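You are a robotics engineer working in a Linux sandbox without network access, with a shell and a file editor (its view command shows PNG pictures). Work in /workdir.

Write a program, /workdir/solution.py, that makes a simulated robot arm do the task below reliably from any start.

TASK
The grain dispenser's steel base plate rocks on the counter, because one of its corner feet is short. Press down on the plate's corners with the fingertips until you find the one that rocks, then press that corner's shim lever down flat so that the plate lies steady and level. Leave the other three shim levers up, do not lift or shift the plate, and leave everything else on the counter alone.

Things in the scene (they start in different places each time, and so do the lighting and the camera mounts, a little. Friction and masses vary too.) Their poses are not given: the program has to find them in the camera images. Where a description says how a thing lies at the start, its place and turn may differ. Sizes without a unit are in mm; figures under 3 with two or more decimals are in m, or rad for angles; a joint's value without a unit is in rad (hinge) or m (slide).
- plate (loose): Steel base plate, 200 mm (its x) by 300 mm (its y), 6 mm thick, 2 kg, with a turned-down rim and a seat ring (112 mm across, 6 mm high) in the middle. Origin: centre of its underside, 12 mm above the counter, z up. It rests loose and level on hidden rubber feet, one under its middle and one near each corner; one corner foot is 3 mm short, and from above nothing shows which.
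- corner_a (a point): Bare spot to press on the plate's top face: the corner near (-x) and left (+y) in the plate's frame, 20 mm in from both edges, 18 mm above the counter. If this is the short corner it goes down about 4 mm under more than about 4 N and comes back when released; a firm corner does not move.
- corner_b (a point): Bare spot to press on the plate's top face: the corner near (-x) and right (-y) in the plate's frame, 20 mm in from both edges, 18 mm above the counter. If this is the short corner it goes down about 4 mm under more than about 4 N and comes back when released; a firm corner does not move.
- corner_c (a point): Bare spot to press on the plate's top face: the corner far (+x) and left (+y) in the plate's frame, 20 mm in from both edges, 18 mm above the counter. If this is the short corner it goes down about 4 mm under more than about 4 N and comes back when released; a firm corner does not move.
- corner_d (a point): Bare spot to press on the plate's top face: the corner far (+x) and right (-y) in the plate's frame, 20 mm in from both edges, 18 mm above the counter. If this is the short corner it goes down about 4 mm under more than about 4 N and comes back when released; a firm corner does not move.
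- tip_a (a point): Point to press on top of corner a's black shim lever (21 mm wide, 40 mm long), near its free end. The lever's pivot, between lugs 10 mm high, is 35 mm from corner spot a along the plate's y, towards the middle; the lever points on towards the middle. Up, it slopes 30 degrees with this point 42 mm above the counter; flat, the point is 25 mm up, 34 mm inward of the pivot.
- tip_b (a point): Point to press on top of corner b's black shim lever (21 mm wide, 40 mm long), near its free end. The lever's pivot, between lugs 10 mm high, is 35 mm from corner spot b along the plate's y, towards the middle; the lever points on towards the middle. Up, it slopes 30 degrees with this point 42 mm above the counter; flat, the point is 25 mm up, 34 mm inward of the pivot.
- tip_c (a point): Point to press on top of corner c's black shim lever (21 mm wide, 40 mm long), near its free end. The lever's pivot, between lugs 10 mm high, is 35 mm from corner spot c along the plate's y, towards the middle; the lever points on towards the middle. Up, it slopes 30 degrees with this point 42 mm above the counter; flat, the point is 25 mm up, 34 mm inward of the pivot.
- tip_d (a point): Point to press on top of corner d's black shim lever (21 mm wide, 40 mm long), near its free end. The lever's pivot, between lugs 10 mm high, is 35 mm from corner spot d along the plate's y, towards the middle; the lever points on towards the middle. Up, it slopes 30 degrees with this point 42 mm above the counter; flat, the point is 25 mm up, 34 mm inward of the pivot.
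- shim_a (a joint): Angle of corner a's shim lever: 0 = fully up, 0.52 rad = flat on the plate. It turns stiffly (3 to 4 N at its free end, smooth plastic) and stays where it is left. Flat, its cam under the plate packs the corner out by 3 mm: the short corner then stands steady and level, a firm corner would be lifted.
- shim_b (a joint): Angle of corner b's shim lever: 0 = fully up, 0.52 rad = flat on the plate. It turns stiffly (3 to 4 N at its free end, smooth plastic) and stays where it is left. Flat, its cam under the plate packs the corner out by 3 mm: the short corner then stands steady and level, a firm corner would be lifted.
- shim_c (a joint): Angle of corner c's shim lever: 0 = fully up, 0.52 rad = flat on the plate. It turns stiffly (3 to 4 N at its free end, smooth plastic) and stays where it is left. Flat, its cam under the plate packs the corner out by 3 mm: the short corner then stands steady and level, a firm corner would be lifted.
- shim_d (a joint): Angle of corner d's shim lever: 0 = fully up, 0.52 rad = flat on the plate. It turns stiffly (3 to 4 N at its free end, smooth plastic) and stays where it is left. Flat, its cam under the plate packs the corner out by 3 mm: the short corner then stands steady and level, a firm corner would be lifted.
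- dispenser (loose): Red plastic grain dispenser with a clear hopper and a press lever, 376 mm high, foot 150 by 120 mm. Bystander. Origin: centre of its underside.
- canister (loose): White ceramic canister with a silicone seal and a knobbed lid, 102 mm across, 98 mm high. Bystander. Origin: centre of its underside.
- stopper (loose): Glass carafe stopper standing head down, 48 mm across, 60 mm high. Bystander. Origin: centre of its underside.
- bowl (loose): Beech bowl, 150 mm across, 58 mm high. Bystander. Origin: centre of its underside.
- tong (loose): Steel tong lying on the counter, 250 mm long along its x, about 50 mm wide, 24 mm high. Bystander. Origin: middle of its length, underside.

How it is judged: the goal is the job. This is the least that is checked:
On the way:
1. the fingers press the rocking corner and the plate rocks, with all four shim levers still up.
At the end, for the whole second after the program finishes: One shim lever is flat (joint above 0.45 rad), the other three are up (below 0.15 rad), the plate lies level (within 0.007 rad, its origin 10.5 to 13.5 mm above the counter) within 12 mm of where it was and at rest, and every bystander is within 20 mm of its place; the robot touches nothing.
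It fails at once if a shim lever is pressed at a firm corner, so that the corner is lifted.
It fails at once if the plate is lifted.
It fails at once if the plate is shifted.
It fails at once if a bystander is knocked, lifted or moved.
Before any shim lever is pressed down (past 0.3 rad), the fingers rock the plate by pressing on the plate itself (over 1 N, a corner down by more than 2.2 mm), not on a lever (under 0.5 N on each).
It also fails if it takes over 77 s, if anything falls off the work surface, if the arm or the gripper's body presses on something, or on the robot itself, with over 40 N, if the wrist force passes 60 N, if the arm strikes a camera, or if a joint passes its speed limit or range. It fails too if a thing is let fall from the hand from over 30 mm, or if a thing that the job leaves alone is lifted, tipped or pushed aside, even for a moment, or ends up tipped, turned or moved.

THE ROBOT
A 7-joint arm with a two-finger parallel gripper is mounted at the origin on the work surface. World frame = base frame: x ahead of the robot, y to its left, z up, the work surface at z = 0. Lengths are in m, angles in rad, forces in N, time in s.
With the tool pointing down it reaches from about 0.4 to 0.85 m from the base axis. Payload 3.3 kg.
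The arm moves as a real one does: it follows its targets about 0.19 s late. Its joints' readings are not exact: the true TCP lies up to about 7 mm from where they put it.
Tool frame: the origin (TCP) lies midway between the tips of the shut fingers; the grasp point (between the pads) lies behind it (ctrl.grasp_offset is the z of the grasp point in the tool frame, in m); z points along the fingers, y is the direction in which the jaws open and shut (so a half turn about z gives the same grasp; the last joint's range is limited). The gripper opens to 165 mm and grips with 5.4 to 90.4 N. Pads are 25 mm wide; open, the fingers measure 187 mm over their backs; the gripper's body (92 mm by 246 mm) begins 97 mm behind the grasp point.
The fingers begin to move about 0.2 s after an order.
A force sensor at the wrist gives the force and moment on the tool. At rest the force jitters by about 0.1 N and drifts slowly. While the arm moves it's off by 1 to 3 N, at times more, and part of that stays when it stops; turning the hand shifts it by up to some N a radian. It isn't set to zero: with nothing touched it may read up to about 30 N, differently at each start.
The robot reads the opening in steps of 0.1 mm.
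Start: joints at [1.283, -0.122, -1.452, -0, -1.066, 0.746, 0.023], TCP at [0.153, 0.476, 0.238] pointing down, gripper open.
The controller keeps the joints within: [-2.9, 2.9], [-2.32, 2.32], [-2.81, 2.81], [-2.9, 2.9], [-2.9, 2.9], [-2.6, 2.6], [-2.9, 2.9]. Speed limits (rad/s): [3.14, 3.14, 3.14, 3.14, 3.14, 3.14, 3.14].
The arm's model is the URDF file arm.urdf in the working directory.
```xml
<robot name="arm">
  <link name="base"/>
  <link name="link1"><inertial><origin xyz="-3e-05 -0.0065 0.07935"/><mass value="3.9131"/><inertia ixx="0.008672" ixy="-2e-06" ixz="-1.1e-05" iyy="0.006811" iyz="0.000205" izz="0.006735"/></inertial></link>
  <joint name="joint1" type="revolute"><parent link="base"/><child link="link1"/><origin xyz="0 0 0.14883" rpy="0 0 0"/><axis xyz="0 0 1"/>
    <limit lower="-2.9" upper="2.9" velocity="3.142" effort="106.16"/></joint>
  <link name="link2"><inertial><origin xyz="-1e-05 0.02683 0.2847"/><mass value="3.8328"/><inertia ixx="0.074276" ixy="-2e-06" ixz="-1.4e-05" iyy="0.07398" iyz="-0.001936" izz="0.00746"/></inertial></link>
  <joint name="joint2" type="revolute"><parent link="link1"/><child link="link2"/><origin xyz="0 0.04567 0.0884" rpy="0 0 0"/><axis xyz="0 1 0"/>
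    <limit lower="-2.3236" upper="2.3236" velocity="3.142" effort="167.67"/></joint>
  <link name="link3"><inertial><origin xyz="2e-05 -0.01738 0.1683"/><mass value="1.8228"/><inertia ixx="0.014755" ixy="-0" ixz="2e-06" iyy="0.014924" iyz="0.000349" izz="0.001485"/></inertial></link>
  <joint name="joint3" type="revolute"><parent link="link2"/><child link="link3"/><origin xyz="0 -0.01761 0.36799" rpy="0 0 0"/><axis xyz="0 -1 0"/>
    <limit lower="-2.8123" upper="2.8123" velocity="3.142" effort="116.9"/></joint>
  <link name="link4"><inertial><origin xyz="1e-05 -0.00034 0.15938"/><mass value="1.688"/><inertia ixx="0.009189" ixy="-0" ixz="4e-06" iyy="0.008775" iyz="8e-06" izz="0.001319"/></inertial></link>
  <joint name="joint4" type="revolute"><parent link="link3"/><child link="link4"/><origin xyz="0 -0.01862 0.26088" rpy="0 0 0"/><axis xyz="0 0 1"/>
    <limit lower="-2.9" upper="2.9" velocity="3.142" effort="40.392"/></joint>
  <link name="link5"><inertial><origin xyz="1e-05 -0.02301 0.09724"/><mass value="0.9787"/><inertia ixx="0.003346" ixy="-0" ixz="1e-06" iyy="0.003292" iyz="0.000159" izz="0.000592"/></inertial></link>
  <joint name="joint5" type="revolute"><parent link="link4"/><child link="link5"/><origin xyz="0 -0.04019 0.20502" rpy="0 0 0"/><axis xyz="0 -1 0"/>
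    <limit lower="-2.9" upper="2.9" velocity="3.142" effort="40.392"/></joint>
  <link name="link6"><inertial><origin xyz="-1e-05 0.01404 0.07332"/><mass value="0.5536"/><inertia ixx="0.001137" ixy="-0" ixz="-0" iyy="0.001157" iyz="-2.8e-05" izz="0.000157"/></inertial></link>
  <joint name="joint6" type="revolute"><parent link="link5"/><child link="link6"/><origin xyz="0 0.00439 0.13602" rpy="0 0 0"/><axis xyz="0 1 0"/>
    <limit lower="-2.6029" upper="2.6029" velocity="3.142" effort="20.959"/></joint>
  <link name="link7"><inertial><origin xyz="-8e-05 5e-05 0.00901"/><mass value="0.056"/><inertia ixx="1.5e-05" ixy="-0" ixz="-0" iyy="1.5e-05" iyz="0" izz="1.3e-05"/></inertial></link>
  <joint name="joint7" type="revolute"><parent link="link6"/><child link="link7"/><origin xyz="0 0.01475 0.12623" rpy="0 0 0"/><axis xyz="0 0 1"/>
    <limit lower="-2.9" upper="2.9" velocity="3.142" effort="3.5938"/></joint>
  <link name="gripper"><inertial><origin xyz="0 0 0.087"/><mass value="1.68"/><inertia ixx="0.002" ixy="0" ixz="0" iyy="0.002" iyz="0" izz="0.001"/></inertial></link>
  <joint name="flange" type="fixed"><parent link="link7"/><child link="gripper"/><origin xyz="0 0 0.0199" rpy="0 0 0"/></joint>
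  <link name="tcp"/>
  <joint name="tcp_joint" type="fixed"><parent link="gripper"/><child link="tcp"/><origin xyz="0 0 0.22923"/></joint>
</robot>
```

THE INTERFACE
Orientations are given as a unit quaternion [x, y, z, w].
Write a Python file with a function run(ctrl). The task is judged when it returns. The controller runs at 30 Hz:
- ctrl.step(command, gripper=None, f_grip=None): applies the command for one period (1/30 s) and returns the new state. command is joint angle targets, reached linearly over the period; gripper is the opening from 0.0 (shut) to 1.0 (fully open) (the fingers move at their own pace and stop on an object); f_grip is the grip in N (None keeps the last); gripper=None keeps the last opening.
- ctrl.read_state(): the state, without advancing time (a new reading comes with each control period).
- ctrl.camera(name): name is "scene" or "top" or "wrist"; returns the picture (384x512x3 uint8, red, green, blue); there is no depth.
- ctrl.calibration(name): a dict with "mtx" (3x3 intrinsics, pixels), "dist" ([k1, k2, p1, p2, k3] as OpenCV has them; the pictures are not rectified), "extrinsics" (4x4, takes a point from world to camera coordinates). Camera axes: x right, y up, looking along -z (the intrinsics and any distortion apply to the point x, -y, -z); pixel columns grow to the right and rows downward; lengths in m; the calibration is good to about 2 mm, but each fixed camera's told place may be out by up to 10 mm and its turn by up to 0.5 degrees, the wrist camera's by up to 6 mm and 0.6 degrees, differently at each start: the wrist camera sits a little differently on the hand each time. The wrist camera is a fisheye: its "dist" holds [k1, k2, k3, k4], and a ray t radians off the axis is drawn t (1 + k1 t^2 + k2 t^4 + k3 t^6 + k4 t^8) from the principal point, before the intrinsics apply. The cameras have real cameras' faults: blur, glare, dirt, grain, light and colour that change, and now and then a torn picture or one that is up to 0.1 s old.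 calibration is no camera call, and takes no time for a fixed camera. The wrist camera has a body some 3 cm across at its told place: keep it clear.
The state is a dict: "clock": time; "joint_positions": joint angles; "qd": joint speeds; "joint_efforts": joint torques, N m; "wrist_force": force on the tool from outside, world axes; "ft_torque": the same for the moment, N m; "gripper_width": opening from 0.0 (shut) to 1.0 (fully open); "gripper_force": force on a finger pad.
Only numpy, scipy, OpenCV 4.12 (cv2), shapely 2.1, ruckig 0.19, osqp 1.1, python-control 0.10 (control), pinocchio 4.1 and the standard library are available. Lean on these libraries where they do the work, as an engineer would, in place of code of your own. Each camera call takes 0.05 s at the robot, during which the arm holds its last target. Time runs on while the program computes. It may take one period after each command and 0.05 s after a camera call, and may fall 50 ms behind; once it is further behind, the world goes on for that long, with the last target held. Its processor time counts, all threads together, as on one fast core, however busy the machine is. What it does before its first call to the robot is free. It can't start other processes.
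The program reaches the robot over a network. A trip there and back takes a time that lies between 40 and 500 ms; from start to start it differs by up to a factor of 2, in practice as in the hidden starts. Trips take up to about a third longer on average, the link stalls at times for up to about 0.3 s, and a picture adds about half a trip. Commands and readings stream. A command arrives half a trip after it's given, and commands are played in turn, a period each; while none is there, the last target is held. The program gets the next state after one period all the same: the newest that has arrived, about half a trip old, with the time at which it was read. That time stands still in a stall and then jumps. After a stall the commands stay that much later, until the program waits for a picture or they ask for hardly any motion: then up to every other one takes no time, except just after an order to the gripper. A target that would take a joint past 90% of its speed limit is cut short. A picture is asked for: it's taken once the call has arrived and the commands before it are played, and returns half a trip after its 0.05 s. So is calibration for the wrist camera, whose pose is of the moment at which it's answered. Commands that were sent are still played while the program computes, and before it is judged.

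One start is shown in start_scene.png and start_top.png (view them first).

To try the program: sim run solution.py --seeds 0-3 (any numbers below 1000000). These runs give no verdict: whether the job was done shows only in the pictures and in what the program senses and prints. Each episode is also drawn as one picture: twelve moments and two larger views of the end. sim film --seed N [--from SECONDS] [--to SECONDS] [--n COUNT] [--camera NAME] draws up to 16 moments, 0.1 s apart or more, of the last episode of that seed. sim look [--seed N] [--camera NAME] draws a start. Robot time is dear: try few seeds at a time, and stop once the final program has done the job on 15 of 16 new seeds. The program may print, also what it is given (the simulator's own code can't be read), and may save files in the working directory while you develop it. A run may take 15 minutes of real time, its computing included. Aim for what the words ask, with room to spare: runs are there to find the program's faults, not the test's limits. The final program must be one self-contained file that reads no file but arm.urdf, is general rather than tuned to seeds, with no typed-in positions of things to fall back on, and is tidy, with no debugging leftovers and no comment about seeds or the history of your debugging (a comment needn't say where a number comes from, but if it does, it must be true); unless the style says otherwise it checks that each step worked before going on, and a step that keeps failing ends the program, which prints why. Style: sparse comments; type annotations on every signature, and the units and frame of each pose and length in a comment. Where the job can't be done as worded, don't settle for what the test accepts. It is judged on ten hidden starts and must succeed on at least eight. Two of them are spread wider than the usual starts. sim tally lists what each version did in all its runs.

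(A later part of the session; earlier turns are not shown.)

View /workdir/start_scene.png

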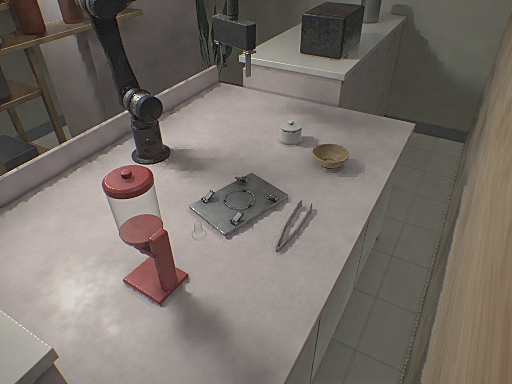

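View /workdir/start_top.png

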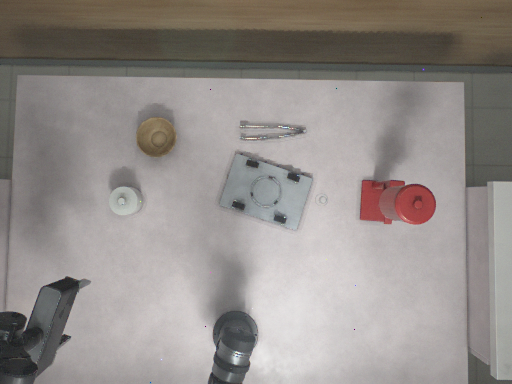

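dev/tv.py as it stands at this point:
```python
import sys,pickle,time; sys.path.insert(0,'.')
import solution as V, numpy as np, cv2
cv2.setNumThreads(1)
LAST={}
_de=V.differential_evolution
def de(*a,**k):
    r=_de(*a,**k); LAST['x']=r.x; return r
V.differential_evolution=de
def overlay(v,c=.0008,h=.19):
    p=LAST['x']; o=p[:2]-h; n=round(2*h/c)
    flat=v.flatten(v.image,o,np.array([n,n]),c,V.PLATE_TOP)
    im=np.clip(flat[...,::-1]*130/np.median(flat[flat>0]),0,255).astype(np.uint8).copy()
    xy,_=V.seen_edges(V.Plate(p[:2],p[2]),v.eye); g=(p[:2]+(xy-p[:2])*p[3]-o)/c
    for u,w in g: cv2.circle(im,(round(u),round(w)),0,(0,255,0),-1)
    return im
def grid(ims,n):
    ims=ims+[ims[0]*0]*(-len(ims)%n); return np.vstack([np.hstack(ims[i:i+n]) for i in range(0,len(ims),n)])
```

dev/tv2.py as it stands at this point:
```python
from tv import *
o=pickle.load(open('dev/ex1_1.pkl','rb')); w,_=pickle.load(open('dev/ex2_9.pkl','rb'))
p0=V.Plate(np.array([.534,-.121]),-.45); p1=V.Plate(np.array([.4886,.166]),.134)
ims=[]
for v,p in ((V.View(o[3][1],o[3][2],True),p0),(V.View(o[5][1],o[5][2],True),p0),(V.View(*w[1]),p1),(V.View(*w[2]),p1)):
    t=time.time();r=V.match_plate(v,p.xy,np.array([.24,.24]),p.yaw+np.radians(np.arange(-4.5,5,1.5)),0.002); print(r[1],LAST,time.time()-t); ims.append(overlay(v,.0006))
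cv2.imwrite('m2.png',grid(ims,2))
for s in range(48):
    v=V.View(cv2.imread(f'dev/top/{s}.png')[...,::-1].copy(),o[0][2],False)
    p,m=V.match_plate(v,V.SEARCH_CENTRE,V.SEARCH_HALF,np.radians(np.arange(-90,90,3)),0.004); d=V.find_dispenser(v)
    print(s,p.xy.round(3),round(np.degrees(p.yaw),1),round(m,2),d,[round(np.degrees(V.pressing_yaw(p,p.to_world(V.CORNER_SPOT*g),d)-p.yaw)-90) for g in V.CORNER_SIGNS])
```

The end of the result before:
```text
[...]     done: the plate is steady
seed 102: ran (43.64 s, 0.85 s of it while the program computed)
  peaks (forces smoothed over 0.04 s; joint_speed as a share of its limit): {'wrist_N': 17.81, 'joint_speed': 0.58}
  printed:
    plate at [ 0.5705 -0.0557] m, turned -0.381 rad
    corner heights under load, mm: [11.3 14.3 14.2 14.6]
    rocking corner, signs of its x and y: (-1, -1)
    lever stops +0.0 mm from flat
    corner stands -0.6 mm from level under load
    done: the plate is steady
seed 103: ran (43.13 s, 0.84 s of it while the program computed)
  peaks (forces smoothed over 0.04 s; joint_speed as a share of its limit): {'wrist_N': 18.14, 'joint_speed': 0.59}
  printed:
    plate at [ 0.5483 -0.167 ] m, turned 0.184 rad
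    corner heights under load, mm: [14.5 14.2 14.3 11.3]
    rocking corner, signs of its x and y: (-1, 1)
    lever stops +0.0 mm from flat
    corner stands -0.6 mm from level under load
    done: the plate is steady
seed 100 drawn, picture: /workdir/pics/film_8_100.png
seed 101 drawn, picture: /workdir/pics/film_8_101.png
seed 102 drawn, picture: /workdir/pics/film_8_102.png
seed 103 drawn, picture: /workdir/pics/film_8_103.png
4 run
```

```bash
cd /workdir; cat > dev/chk.py <<'E'
import sys,subprocess,cv2,glob,numpy as np
rows=[]
for s in sys.argv[1:]:
    f=sorted(glob.glob(f'pics/film_*_{s}.png'),key=lambda n:int(n.split('_')[1]))[-1]; im=cv2.imread(f)
    a=im[0:225,0:300]; b=im[450:675,900:1200]
    up=lambda i:cv2.resize(i[50:200,40:260],(587,400),interpolation=cv2.INTER_CUBIC)
    w=cv2.resize(im[675:975,130:480],(467,400),interpolation=cv2.INTER_CUBIC)
    r=np.hstack([up(a),up(b),w]); cv2.putText(r,s,(5,30),0,1,(0,255,255),2); rows.append(r)
cv2.imwrite('m.png',np.vstack(rows))
E
python3 dev/chk.py 100 101 102 103; sim film --seed 100 --from 0 --to 42.9 --n 2 --camera top
```

View /workdir/m.png

```text
picture: /workdir/pics/part_1_100.png
```

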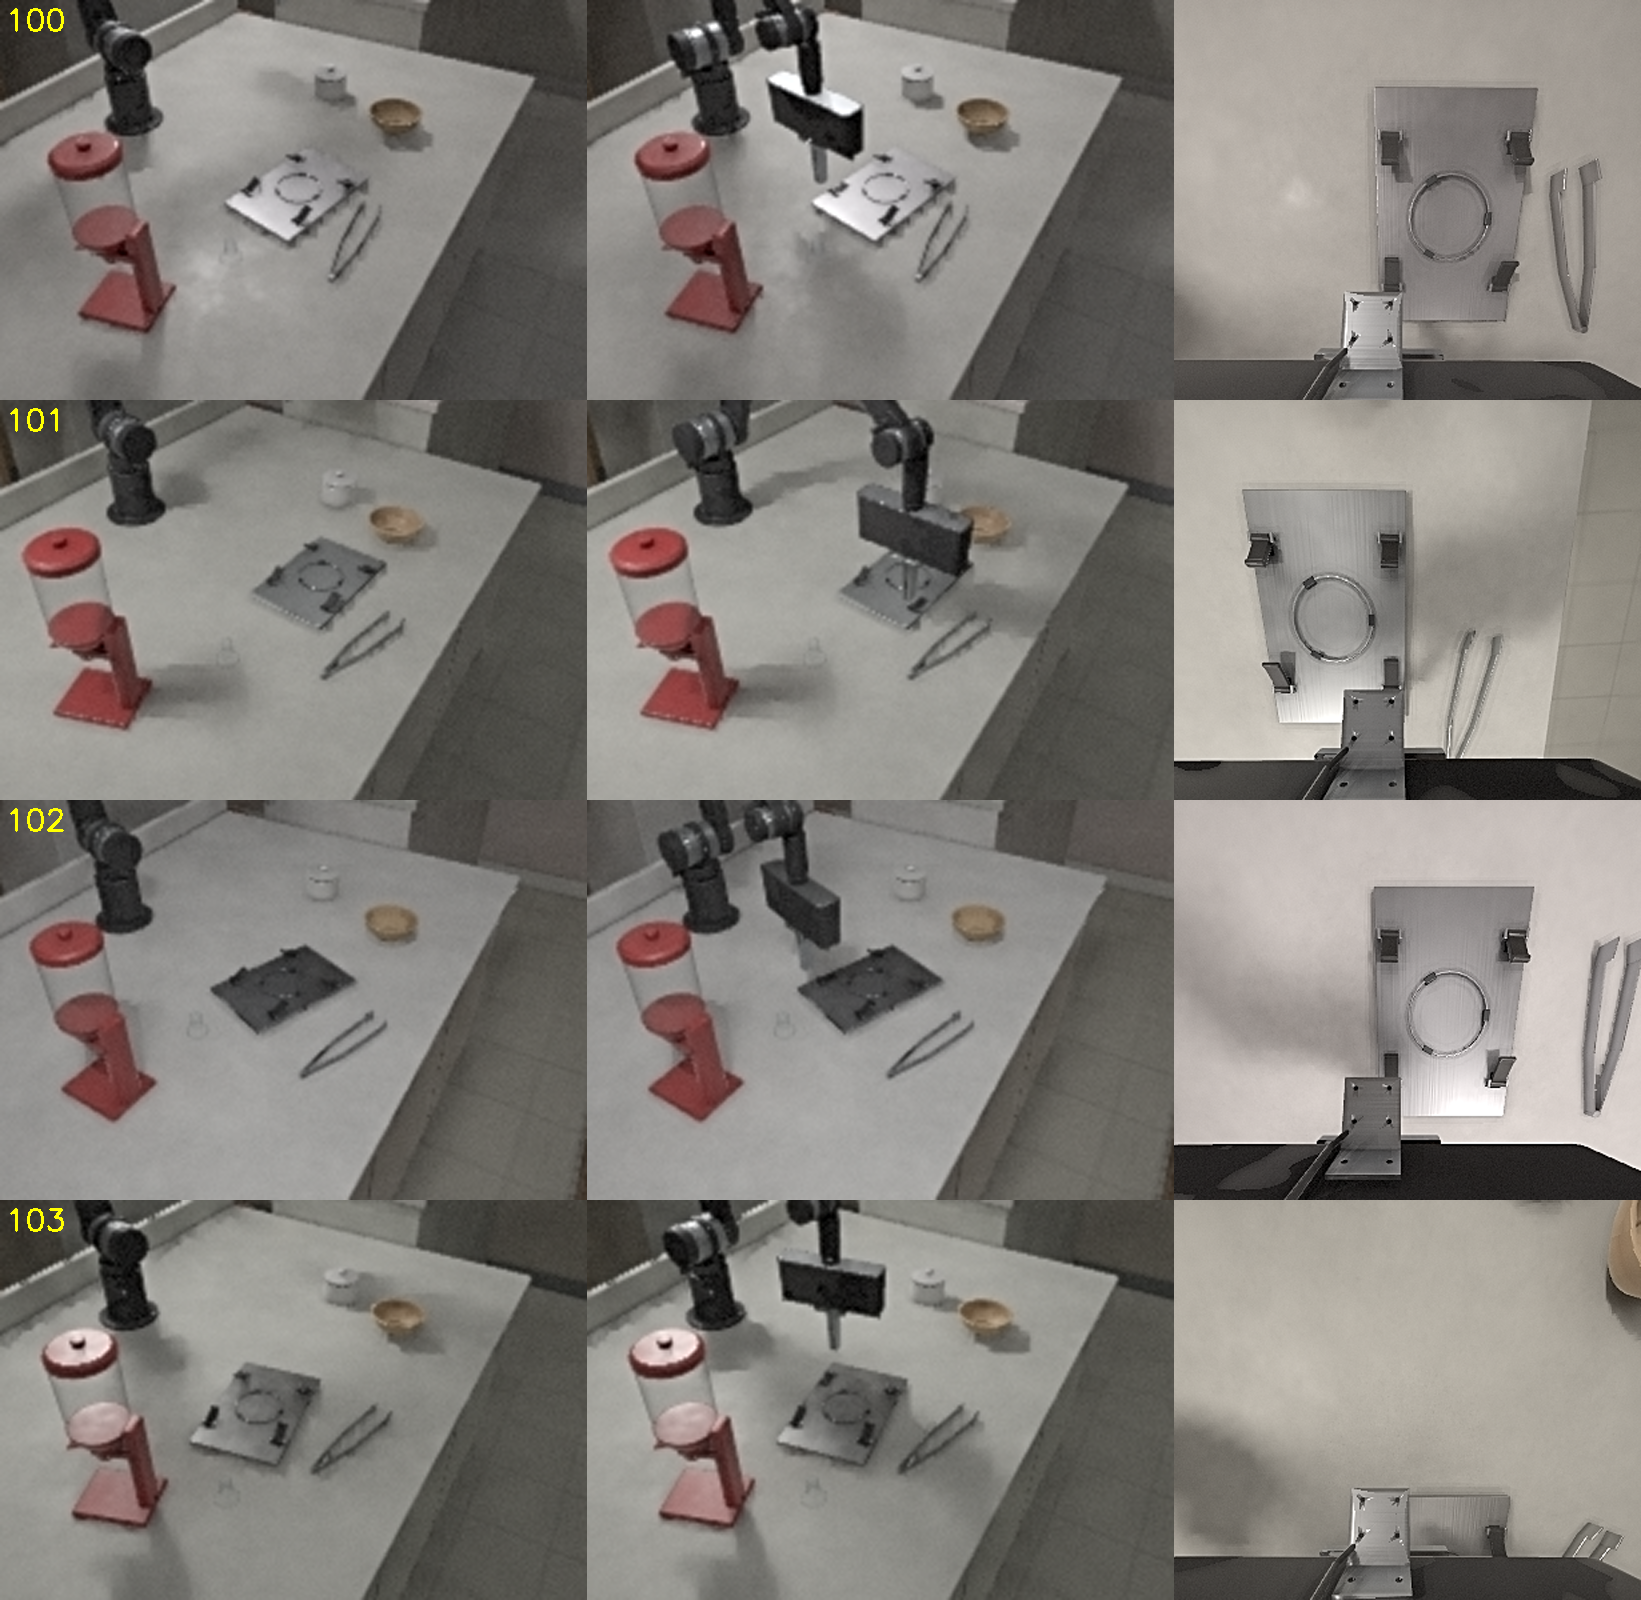

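```bash
cd /workdir; sim run solution.py --seeds 104-109 | grep -v drawn; python3 dev/chk.py 104 105 106 107 108 109
```

View /workdir/m.png

```text
seed 104: ran (43.18 s, 0.83 s of it while the program computed)
  peaks (forces smoothed over 0.04 s; joint_speed as a share of its limit): {'wrist_N': 16.87, 'joint_speed': 0.59}
  printed:
    plate at [0.5457 0.1129] m, turned 0.084 rad
    corner heights under load, mm: [14.8 14.4 10.9 14.6]
    rocking corner, signs of its x and y: (1, 1)
    lever stops +0.2 mm from flat
    corner stands -0.5 mm from level under load
    done: the plate is steady
seed 105: ran (43.88 s, 0.91 s of it while the program computed)
  peaks (forces smoothed over 0.04 s; joint_speed as a share of its limit): {'wrist_N': 17.72, 'joint_speed': 0.59}
  printed:
    plate at [0.5419 0.1375] m, turned -0.088 rad
    corner heights under load, mm: [14.8 14.4 10.9 14.5]
    rocking corner, signs of its x and y: (1, 1)
    lever stops +0.2 mm from flat
    corner stands -0.5 mm from level under load
    done: the plate is steady
seed 106: ran (44.65 s, 0.88 s of it while the program computed)
  peaks (forces smoothed over 0.04 s; joint_speed as a share of its limit): {'wrist_N': 16.62, 'joint_speed': 0.59}
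  printed:
    plate at [ 0.5417 -0.0719] m, turned -0.079 rad
    corner heights under load, mm: [14.7 14.4 11.  14.7]
    rocking corner, signs of its x and y: (1, 1)
    lever stops +0.1 mm from flat
    corner stands -0.5 mm from level under load
    done: the plate is steady
seed 107: ran (42.52 s, 0.86 s of it while the program computed)
  peaks (forces smoothed over 0.04 s; joint_speed as a share of its limit): {'wrist_N': 17.98, 'joint_speed': 0.59}
  printed:
    plate at [ 0.5015 -0.0779] m, turned -0.252 rad
    corner heights under load, mm: [11.4 14.4 14.4 14.8]
    rocking corner, signs of its x and y: (-1, -1)
    lever stops -0.0 mm from flat
    corner stands -0.6 mm from level under load
    done: the plate is steady
seed 108: ran (43.8 s, 0.89 s of it while the program computed)
  peaks (forces smoothed over 0.04 s; joint_speed as a share of its limit): {'wrist_N': 17.94, 'joint_speed': 0.59}
  printed:
    plate at [ 0.5158 -0.0798] m, turned -0.371 rad
    corner heights under load, mm: [14.9 14.5 14.3 11.2]
    rocking corner, signs of its x and y: (-1, 1)
    lever stops +0.0 mm from flat
    corner stands -0.6 mm from level under load
    done: the plate is steady
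seed 109: ran (43.15 s, 0.87 s of it while the program computed)
  peaks (forces smoothed over 0.04 s; joint_speed as a share of its limit): {'wrist_N': 16.12, 'joint_speed': 0.58}
  printed:
    plate at [ 0.6228 -0.0249] m, turned -0.072 rad
    corner heights under load, mm: [14.6 14.2 14.1 11. ]
    rocking corner, signs of its x and y: (-1, 1)
    lever stops +0.0 mm from flat
    corner stands -0.6 mm from level under load
    done: the plate is steady
6 run
```

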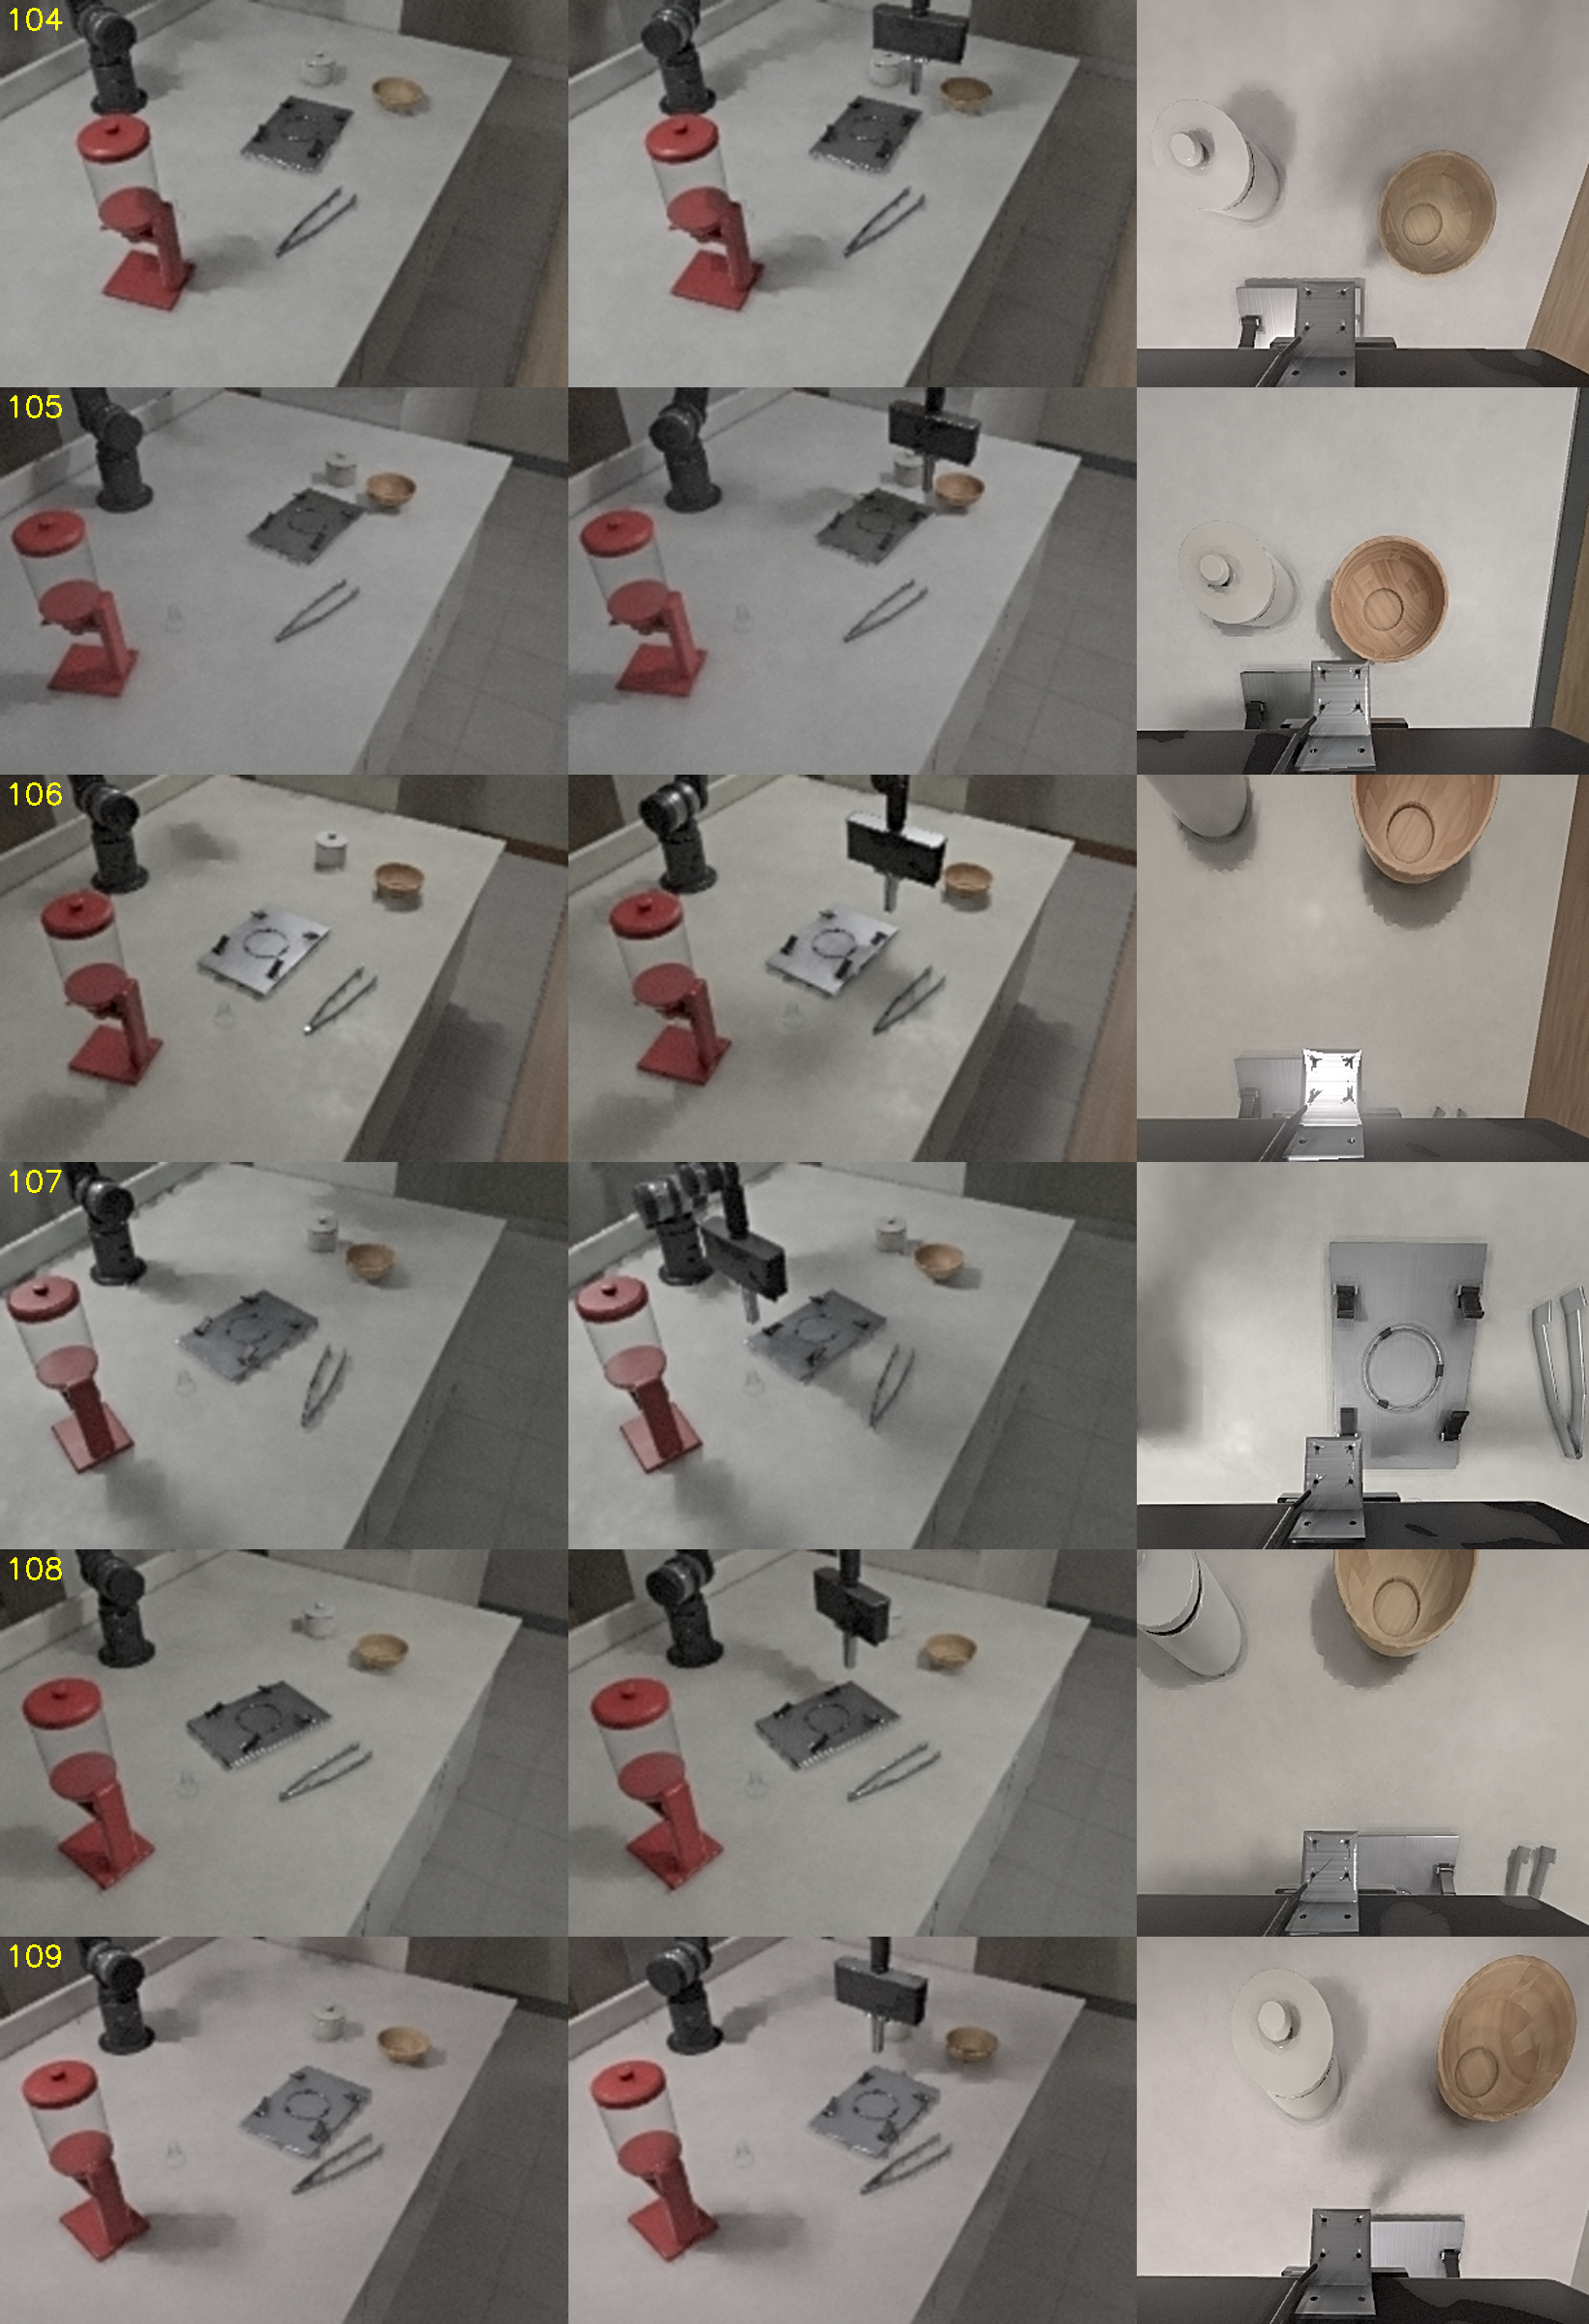

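```bash
cd /workdir; for s in $(seq 200 279); do f=$(sim look --seed $s --camera top | awk '{print $2}'); mv $f dev/top/$s.png; done
cat > dev/pick.py <<'E'
from tv import *
o=pickle.load(open('dev/ex1_1.pkl','rb')); R=[]
for s in range(200,280):
    im=cv2.imread(f'dev/top/{s}.png'); v=V.View(im[...,::-1].copy(),o[0][2],False)
    p,m=V.match_plate(v,V.SEARCH_CENTRE,V.SEARCH_HALF,np.radians(np.arange(-90,90,3)),0.004); d=V.find_dispenser(v)
    dd=min(np.linalg.norm(p.to_world(V.CORNER_SPOT*g)-d) for g in V.CORNER_SIGNS) if d is not None else -1
    R.append((s,*p.xy,np.degrees(p.yaw),m,dd,np.median(im)))
R=np.array(R); np.set_printoptions(precision=3,suppress=True); pick=[]
for n,k in (('y+',-R[:,2]),('disp',R[:,5]),('match',R[:,4]),('yaw',-abs(R[:,3])),('x+',-R[:,1]),('dark',R[:,6])):
    t=R[np.argsort(k)[:4]]; print(n);print(t); pick+=list(t[:,0].astype(int))
ims=[]
for s in pick:
    i=cv2.imread(f'dev/top/{s}.png')[90:270,90:470].copy(); cv2.putText(i,str(s),(300,20),0,.7,(0,255,255),2); ims.append(i)
cv2.imwrite('m.png',grid(ims,4))
E
python3 dev/pick.py
```

View /workdir/m.png

```text
y+
[[250.      0.584   0.136  16.201   0.636   0.485 176.   ]
 [226.      0.582   0.125  27.861   0.649   0.533 140.   ]
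 [259.      0.505   0.124  24.926   0.616   0.465  94.   ]
 [270.      0.497   0.12   16.043   0.704   0.46   94.   ]]
disp
[[239.      0.578  -0.17  -35.783   0.663   0.199 236.   ]
 [277.      0.585  -0.129  -4.408   0.577   0.209 106.   ]
 [240.      0.587  -0.161 -17.616   0.677   0.234 150.   ]
 [234.      0.524  -0.135 -29.039   0.56    0.24  101.   ]]
match
[[213.      0.568   0.021  -6.25    0.491   0.355 112.   ]
 [229.      0.576  -0.023  -0.613   0.514   0.384 115.   ]
 [246.      0.589  -0.105 -14.908   0.515   0.334 109.   ]
 [223.      0.572  -0.066 -23.741   0.529   0.322 111.   ]]
yaw
[[239.      0.578  -0.17  -35.783   0.663   0.199 236.   ]
 [234.      0.524  -0.135 -29.039   0.56    0.24  101.   ]
 [226.      0.582   0.125  27.861   0.649   0.533 140.   ]
 [247.      0.594  -0.043 -27.69    0.678   0.338 220.   ]]
x+
[[242.      0.637   0.045  10.066   0.571   0.451 108.   ]
 [258.      0.628   0.065   3.624   0.586   0.415 133.   ]
 [220.      0.627  -0.007  13.249   0.682   0.382  95.   ]
 [233.      0.616  -0.049  -5.907   0.648   0.29  164.   ]]
dark
[[210.      0.555   0.013   6.415   0.587   0.363  94.   ]
 [259.      0.505   0.124  24.926   0.616   0.465  94.   ]
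 [270.      0.497   0.12   16.043   0.704   0.46   94.   ]
 [257.      0.544   0.077  25.396   0.661   0.454  95.   ]]
```

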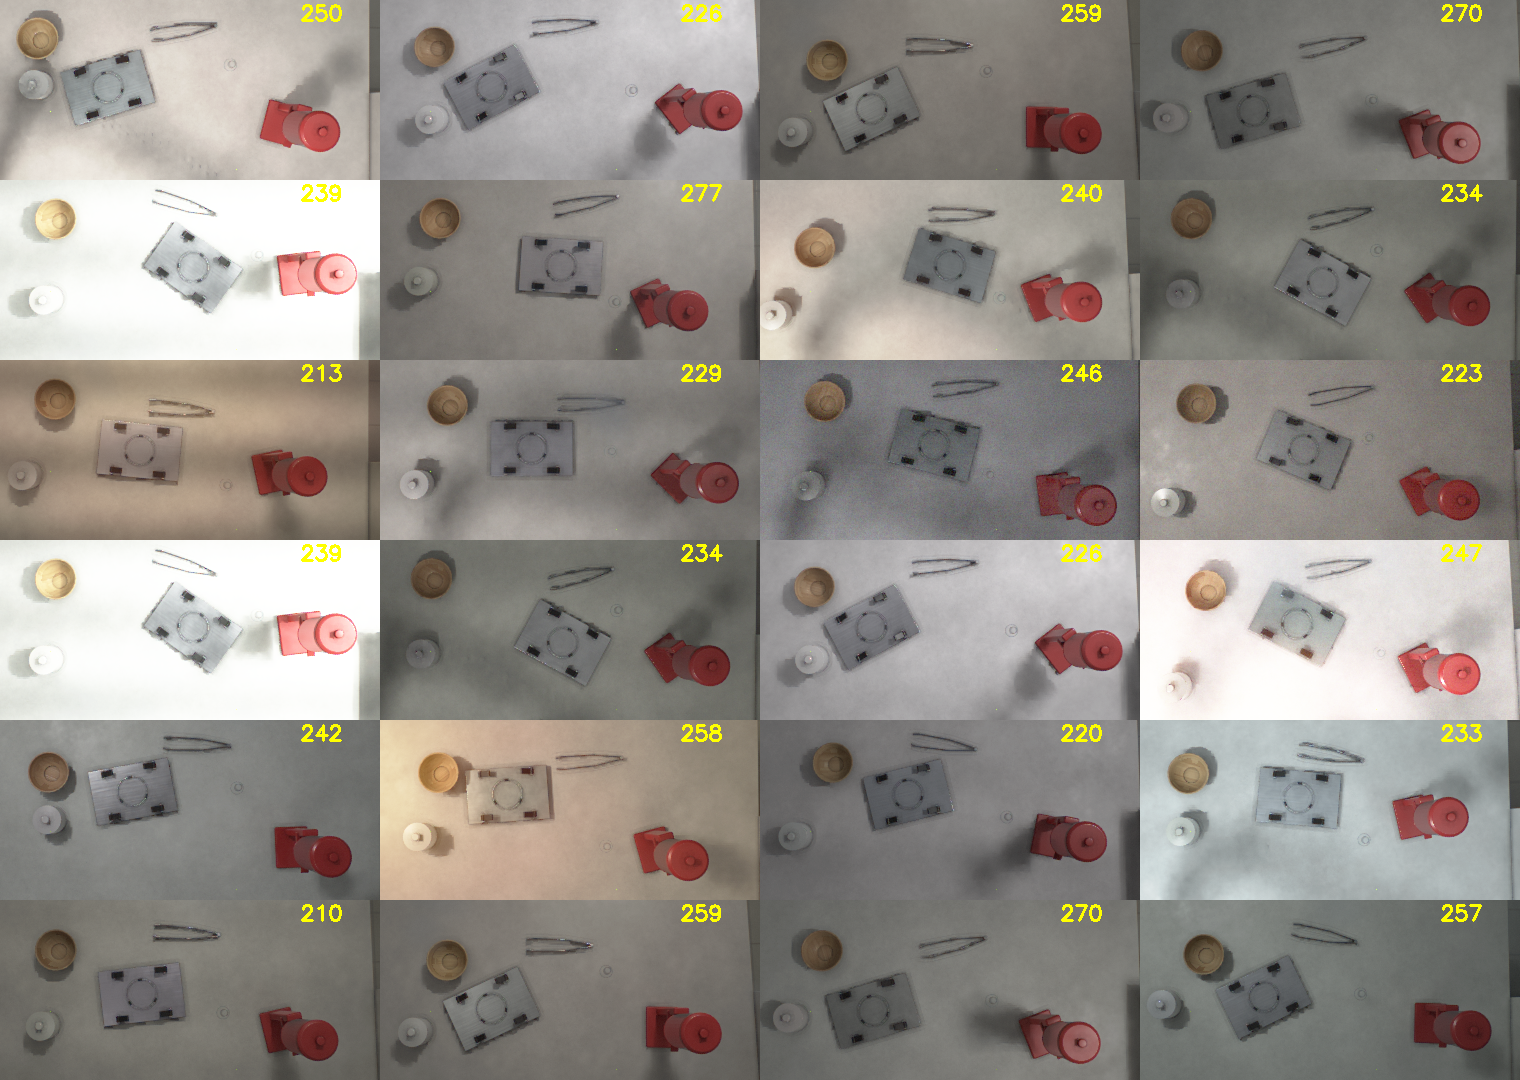

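```bash
cd /workdir; for s in 239 277 250 226 258 213; do sim run solution.py --seeds $s | grep -v -e drawn -e '^1 run'; done; python3 dev/chk.py 239 277 250 226 258 213; sim tally
```

View /workdir/m.png

```text
seed 239: ran (44.6 s, 0.97 s of it while the program computed)
  peaks (forces smoothed over 0.04 s; joint_speed as a share of its limit): {'wrist_N': 16.5, 'joint_speed': 0.58}
  printed:
    plate at [ 0.5531 -0.1552] m, turned -0.613 rad
    corner heights under load, mm: [14.7 11.  14.2 14.6]
    rocking corner, signs of its x and y: (1, -1)
    lever stops +0.1 mm from flat
    corner stands -0.5 mm from level under load
    done: the plate is steady
seed 277: ran (45.15 s, 0.94 s of it while the program computed)
  peaks (forces smoothed over 0.04 s; joint_speed as a share of its limit): {'wrist_N': 15.98, 'joint_speed': 0.58}
  printed:
    plate at [ 0.5575 -0.1259] m, turned -0.068 rad
    corner heights under load, mm: [14.6 14.3 10.9 14.7]
    rocking corner, signs of its x and y: (1, 1)
    lever stops +0.1 mm from flat
    corner stands -0.5 mm from level under load
    done: the plate is steady
seed 250: ran (43.69 s, 0.88 s of it while the program computed)
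  peaks (forces smoothed over 0.04 s; joint_speed as a share of its limit): {'wrist_N': 16.81, 'joint_speed': 0.59}
  printed:
    plate at [0.5452 0.1209] m, turned 0.315 rad
    corner heights under load, mm: [14.6 10.8 14.4 14.7]
    rocking corner, signs of its x and y: (1, -1)
    lever stops +0.1 mm from flat
    corner stands -0.5 mm from level under load
    done: the plate is steady
seed 226: ran (43.35 s, 0.9 s of it while the program computed)
  peaks (forces smoothed over 0.04 s; joint_speed as a share of its limit): {'wrist_N': 16.48, 'joint_speed': 0.58}
  printed:
    plate at [0.5744 0.1424] m, turned 0.465 rad
    corner heights under load, mm: [14.5 10.8 14.3 14.7]
    rocking corner, signs of its x and y: (1, -1)
    lever stops +0.2 mm from flat
    corner stands -0.5 mm from level under load
    done: the plate is steady
seed 258: ran (43.93 s, 0.88 s of it while the program computed)
  peaks (forces smoothed over 0.04 s; joint_speed as a share of its limit): {'wrist_N': 15.36, 'joint_speed': 0.58}
  printed:
    plate at [0.6157 0.074 ] m, turned 0.077 rad
    corner heights under load, mm: [14.5 10.7 14.2 14.6]
    rocking corner, signs of its x and y: (1, -1)
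    lever stops +0.1 mm from flat
    corner stands -0.5 mm from level under load
    done: the plate is steady
seed 213: ran (42.59 s, 0.79 s of it while the program computed)
  peaks (forces smoothed over 0.04 s; joint_speed as a share of its limit): {'wrist_N': 16.81, 'joint_speed': 0.59}
  printed:
    plate at [0.5649 0.0101] m, turned -0.076 rad
    corner heights under load, mm: [14.7 14.3 14.2 11.1]
    rocking corner, signs of its x and y: (-1, 1)
    lever stops +0.0 mm from flat
    corner stands -0.6 mm from level under load
    done: the plate is steady
version 1, dev/ex1.py: 1 runs, on seeds 0; peak wrist force 2 N, highest fall 0 mm, largest shift of a thing to be left alone 0 mm
version 2, dev/ex2.py: 1 runs, on seeds 1; peak wrist force 13 N, highest fall 0 mm, largest shift of a thing to be left alone 0 mm
version 3, dev/logged.py: 2 runs, on seeds 11,43; peak wrist force 18 N, highest fall 0 mm, largest shift of a thing to be left alone 0 mm
version 4, solution.py as it stands: 16 runs, on seeds 100-109,213,226,239,250,258,277; peak wrist force 18 N, highest fall 0 mm, largest shift of a thing to be left alone 0 mm
```

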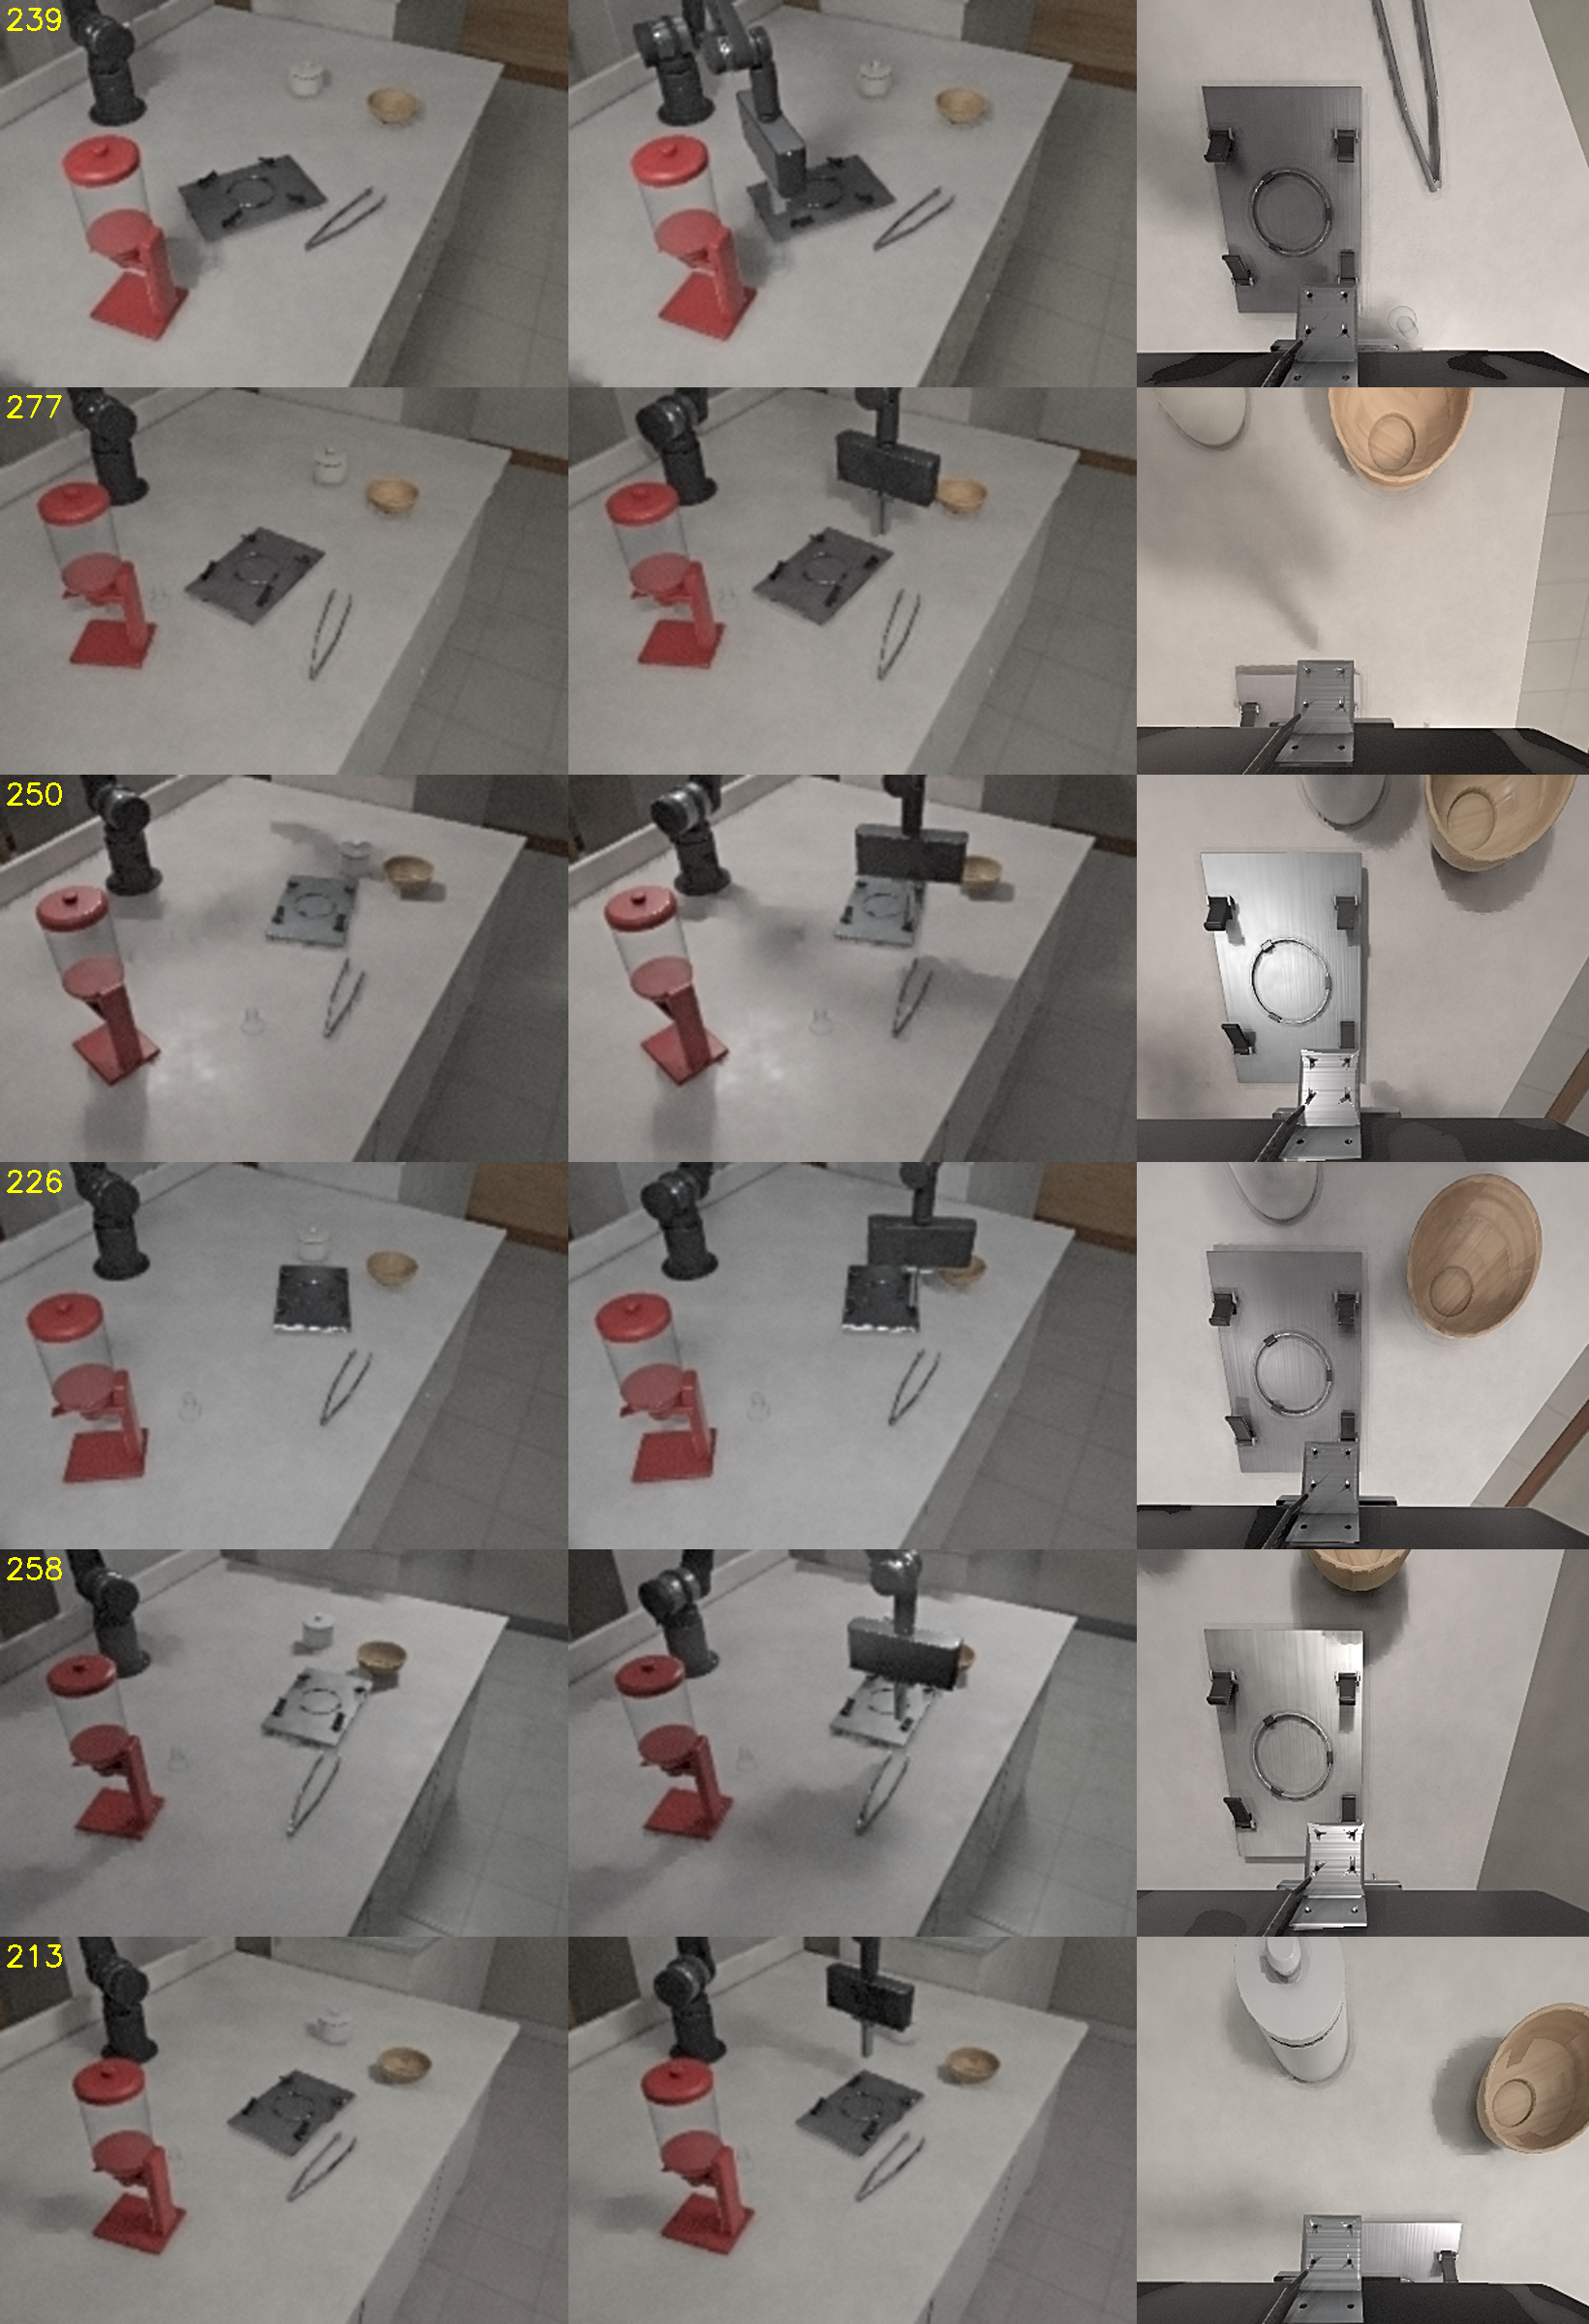

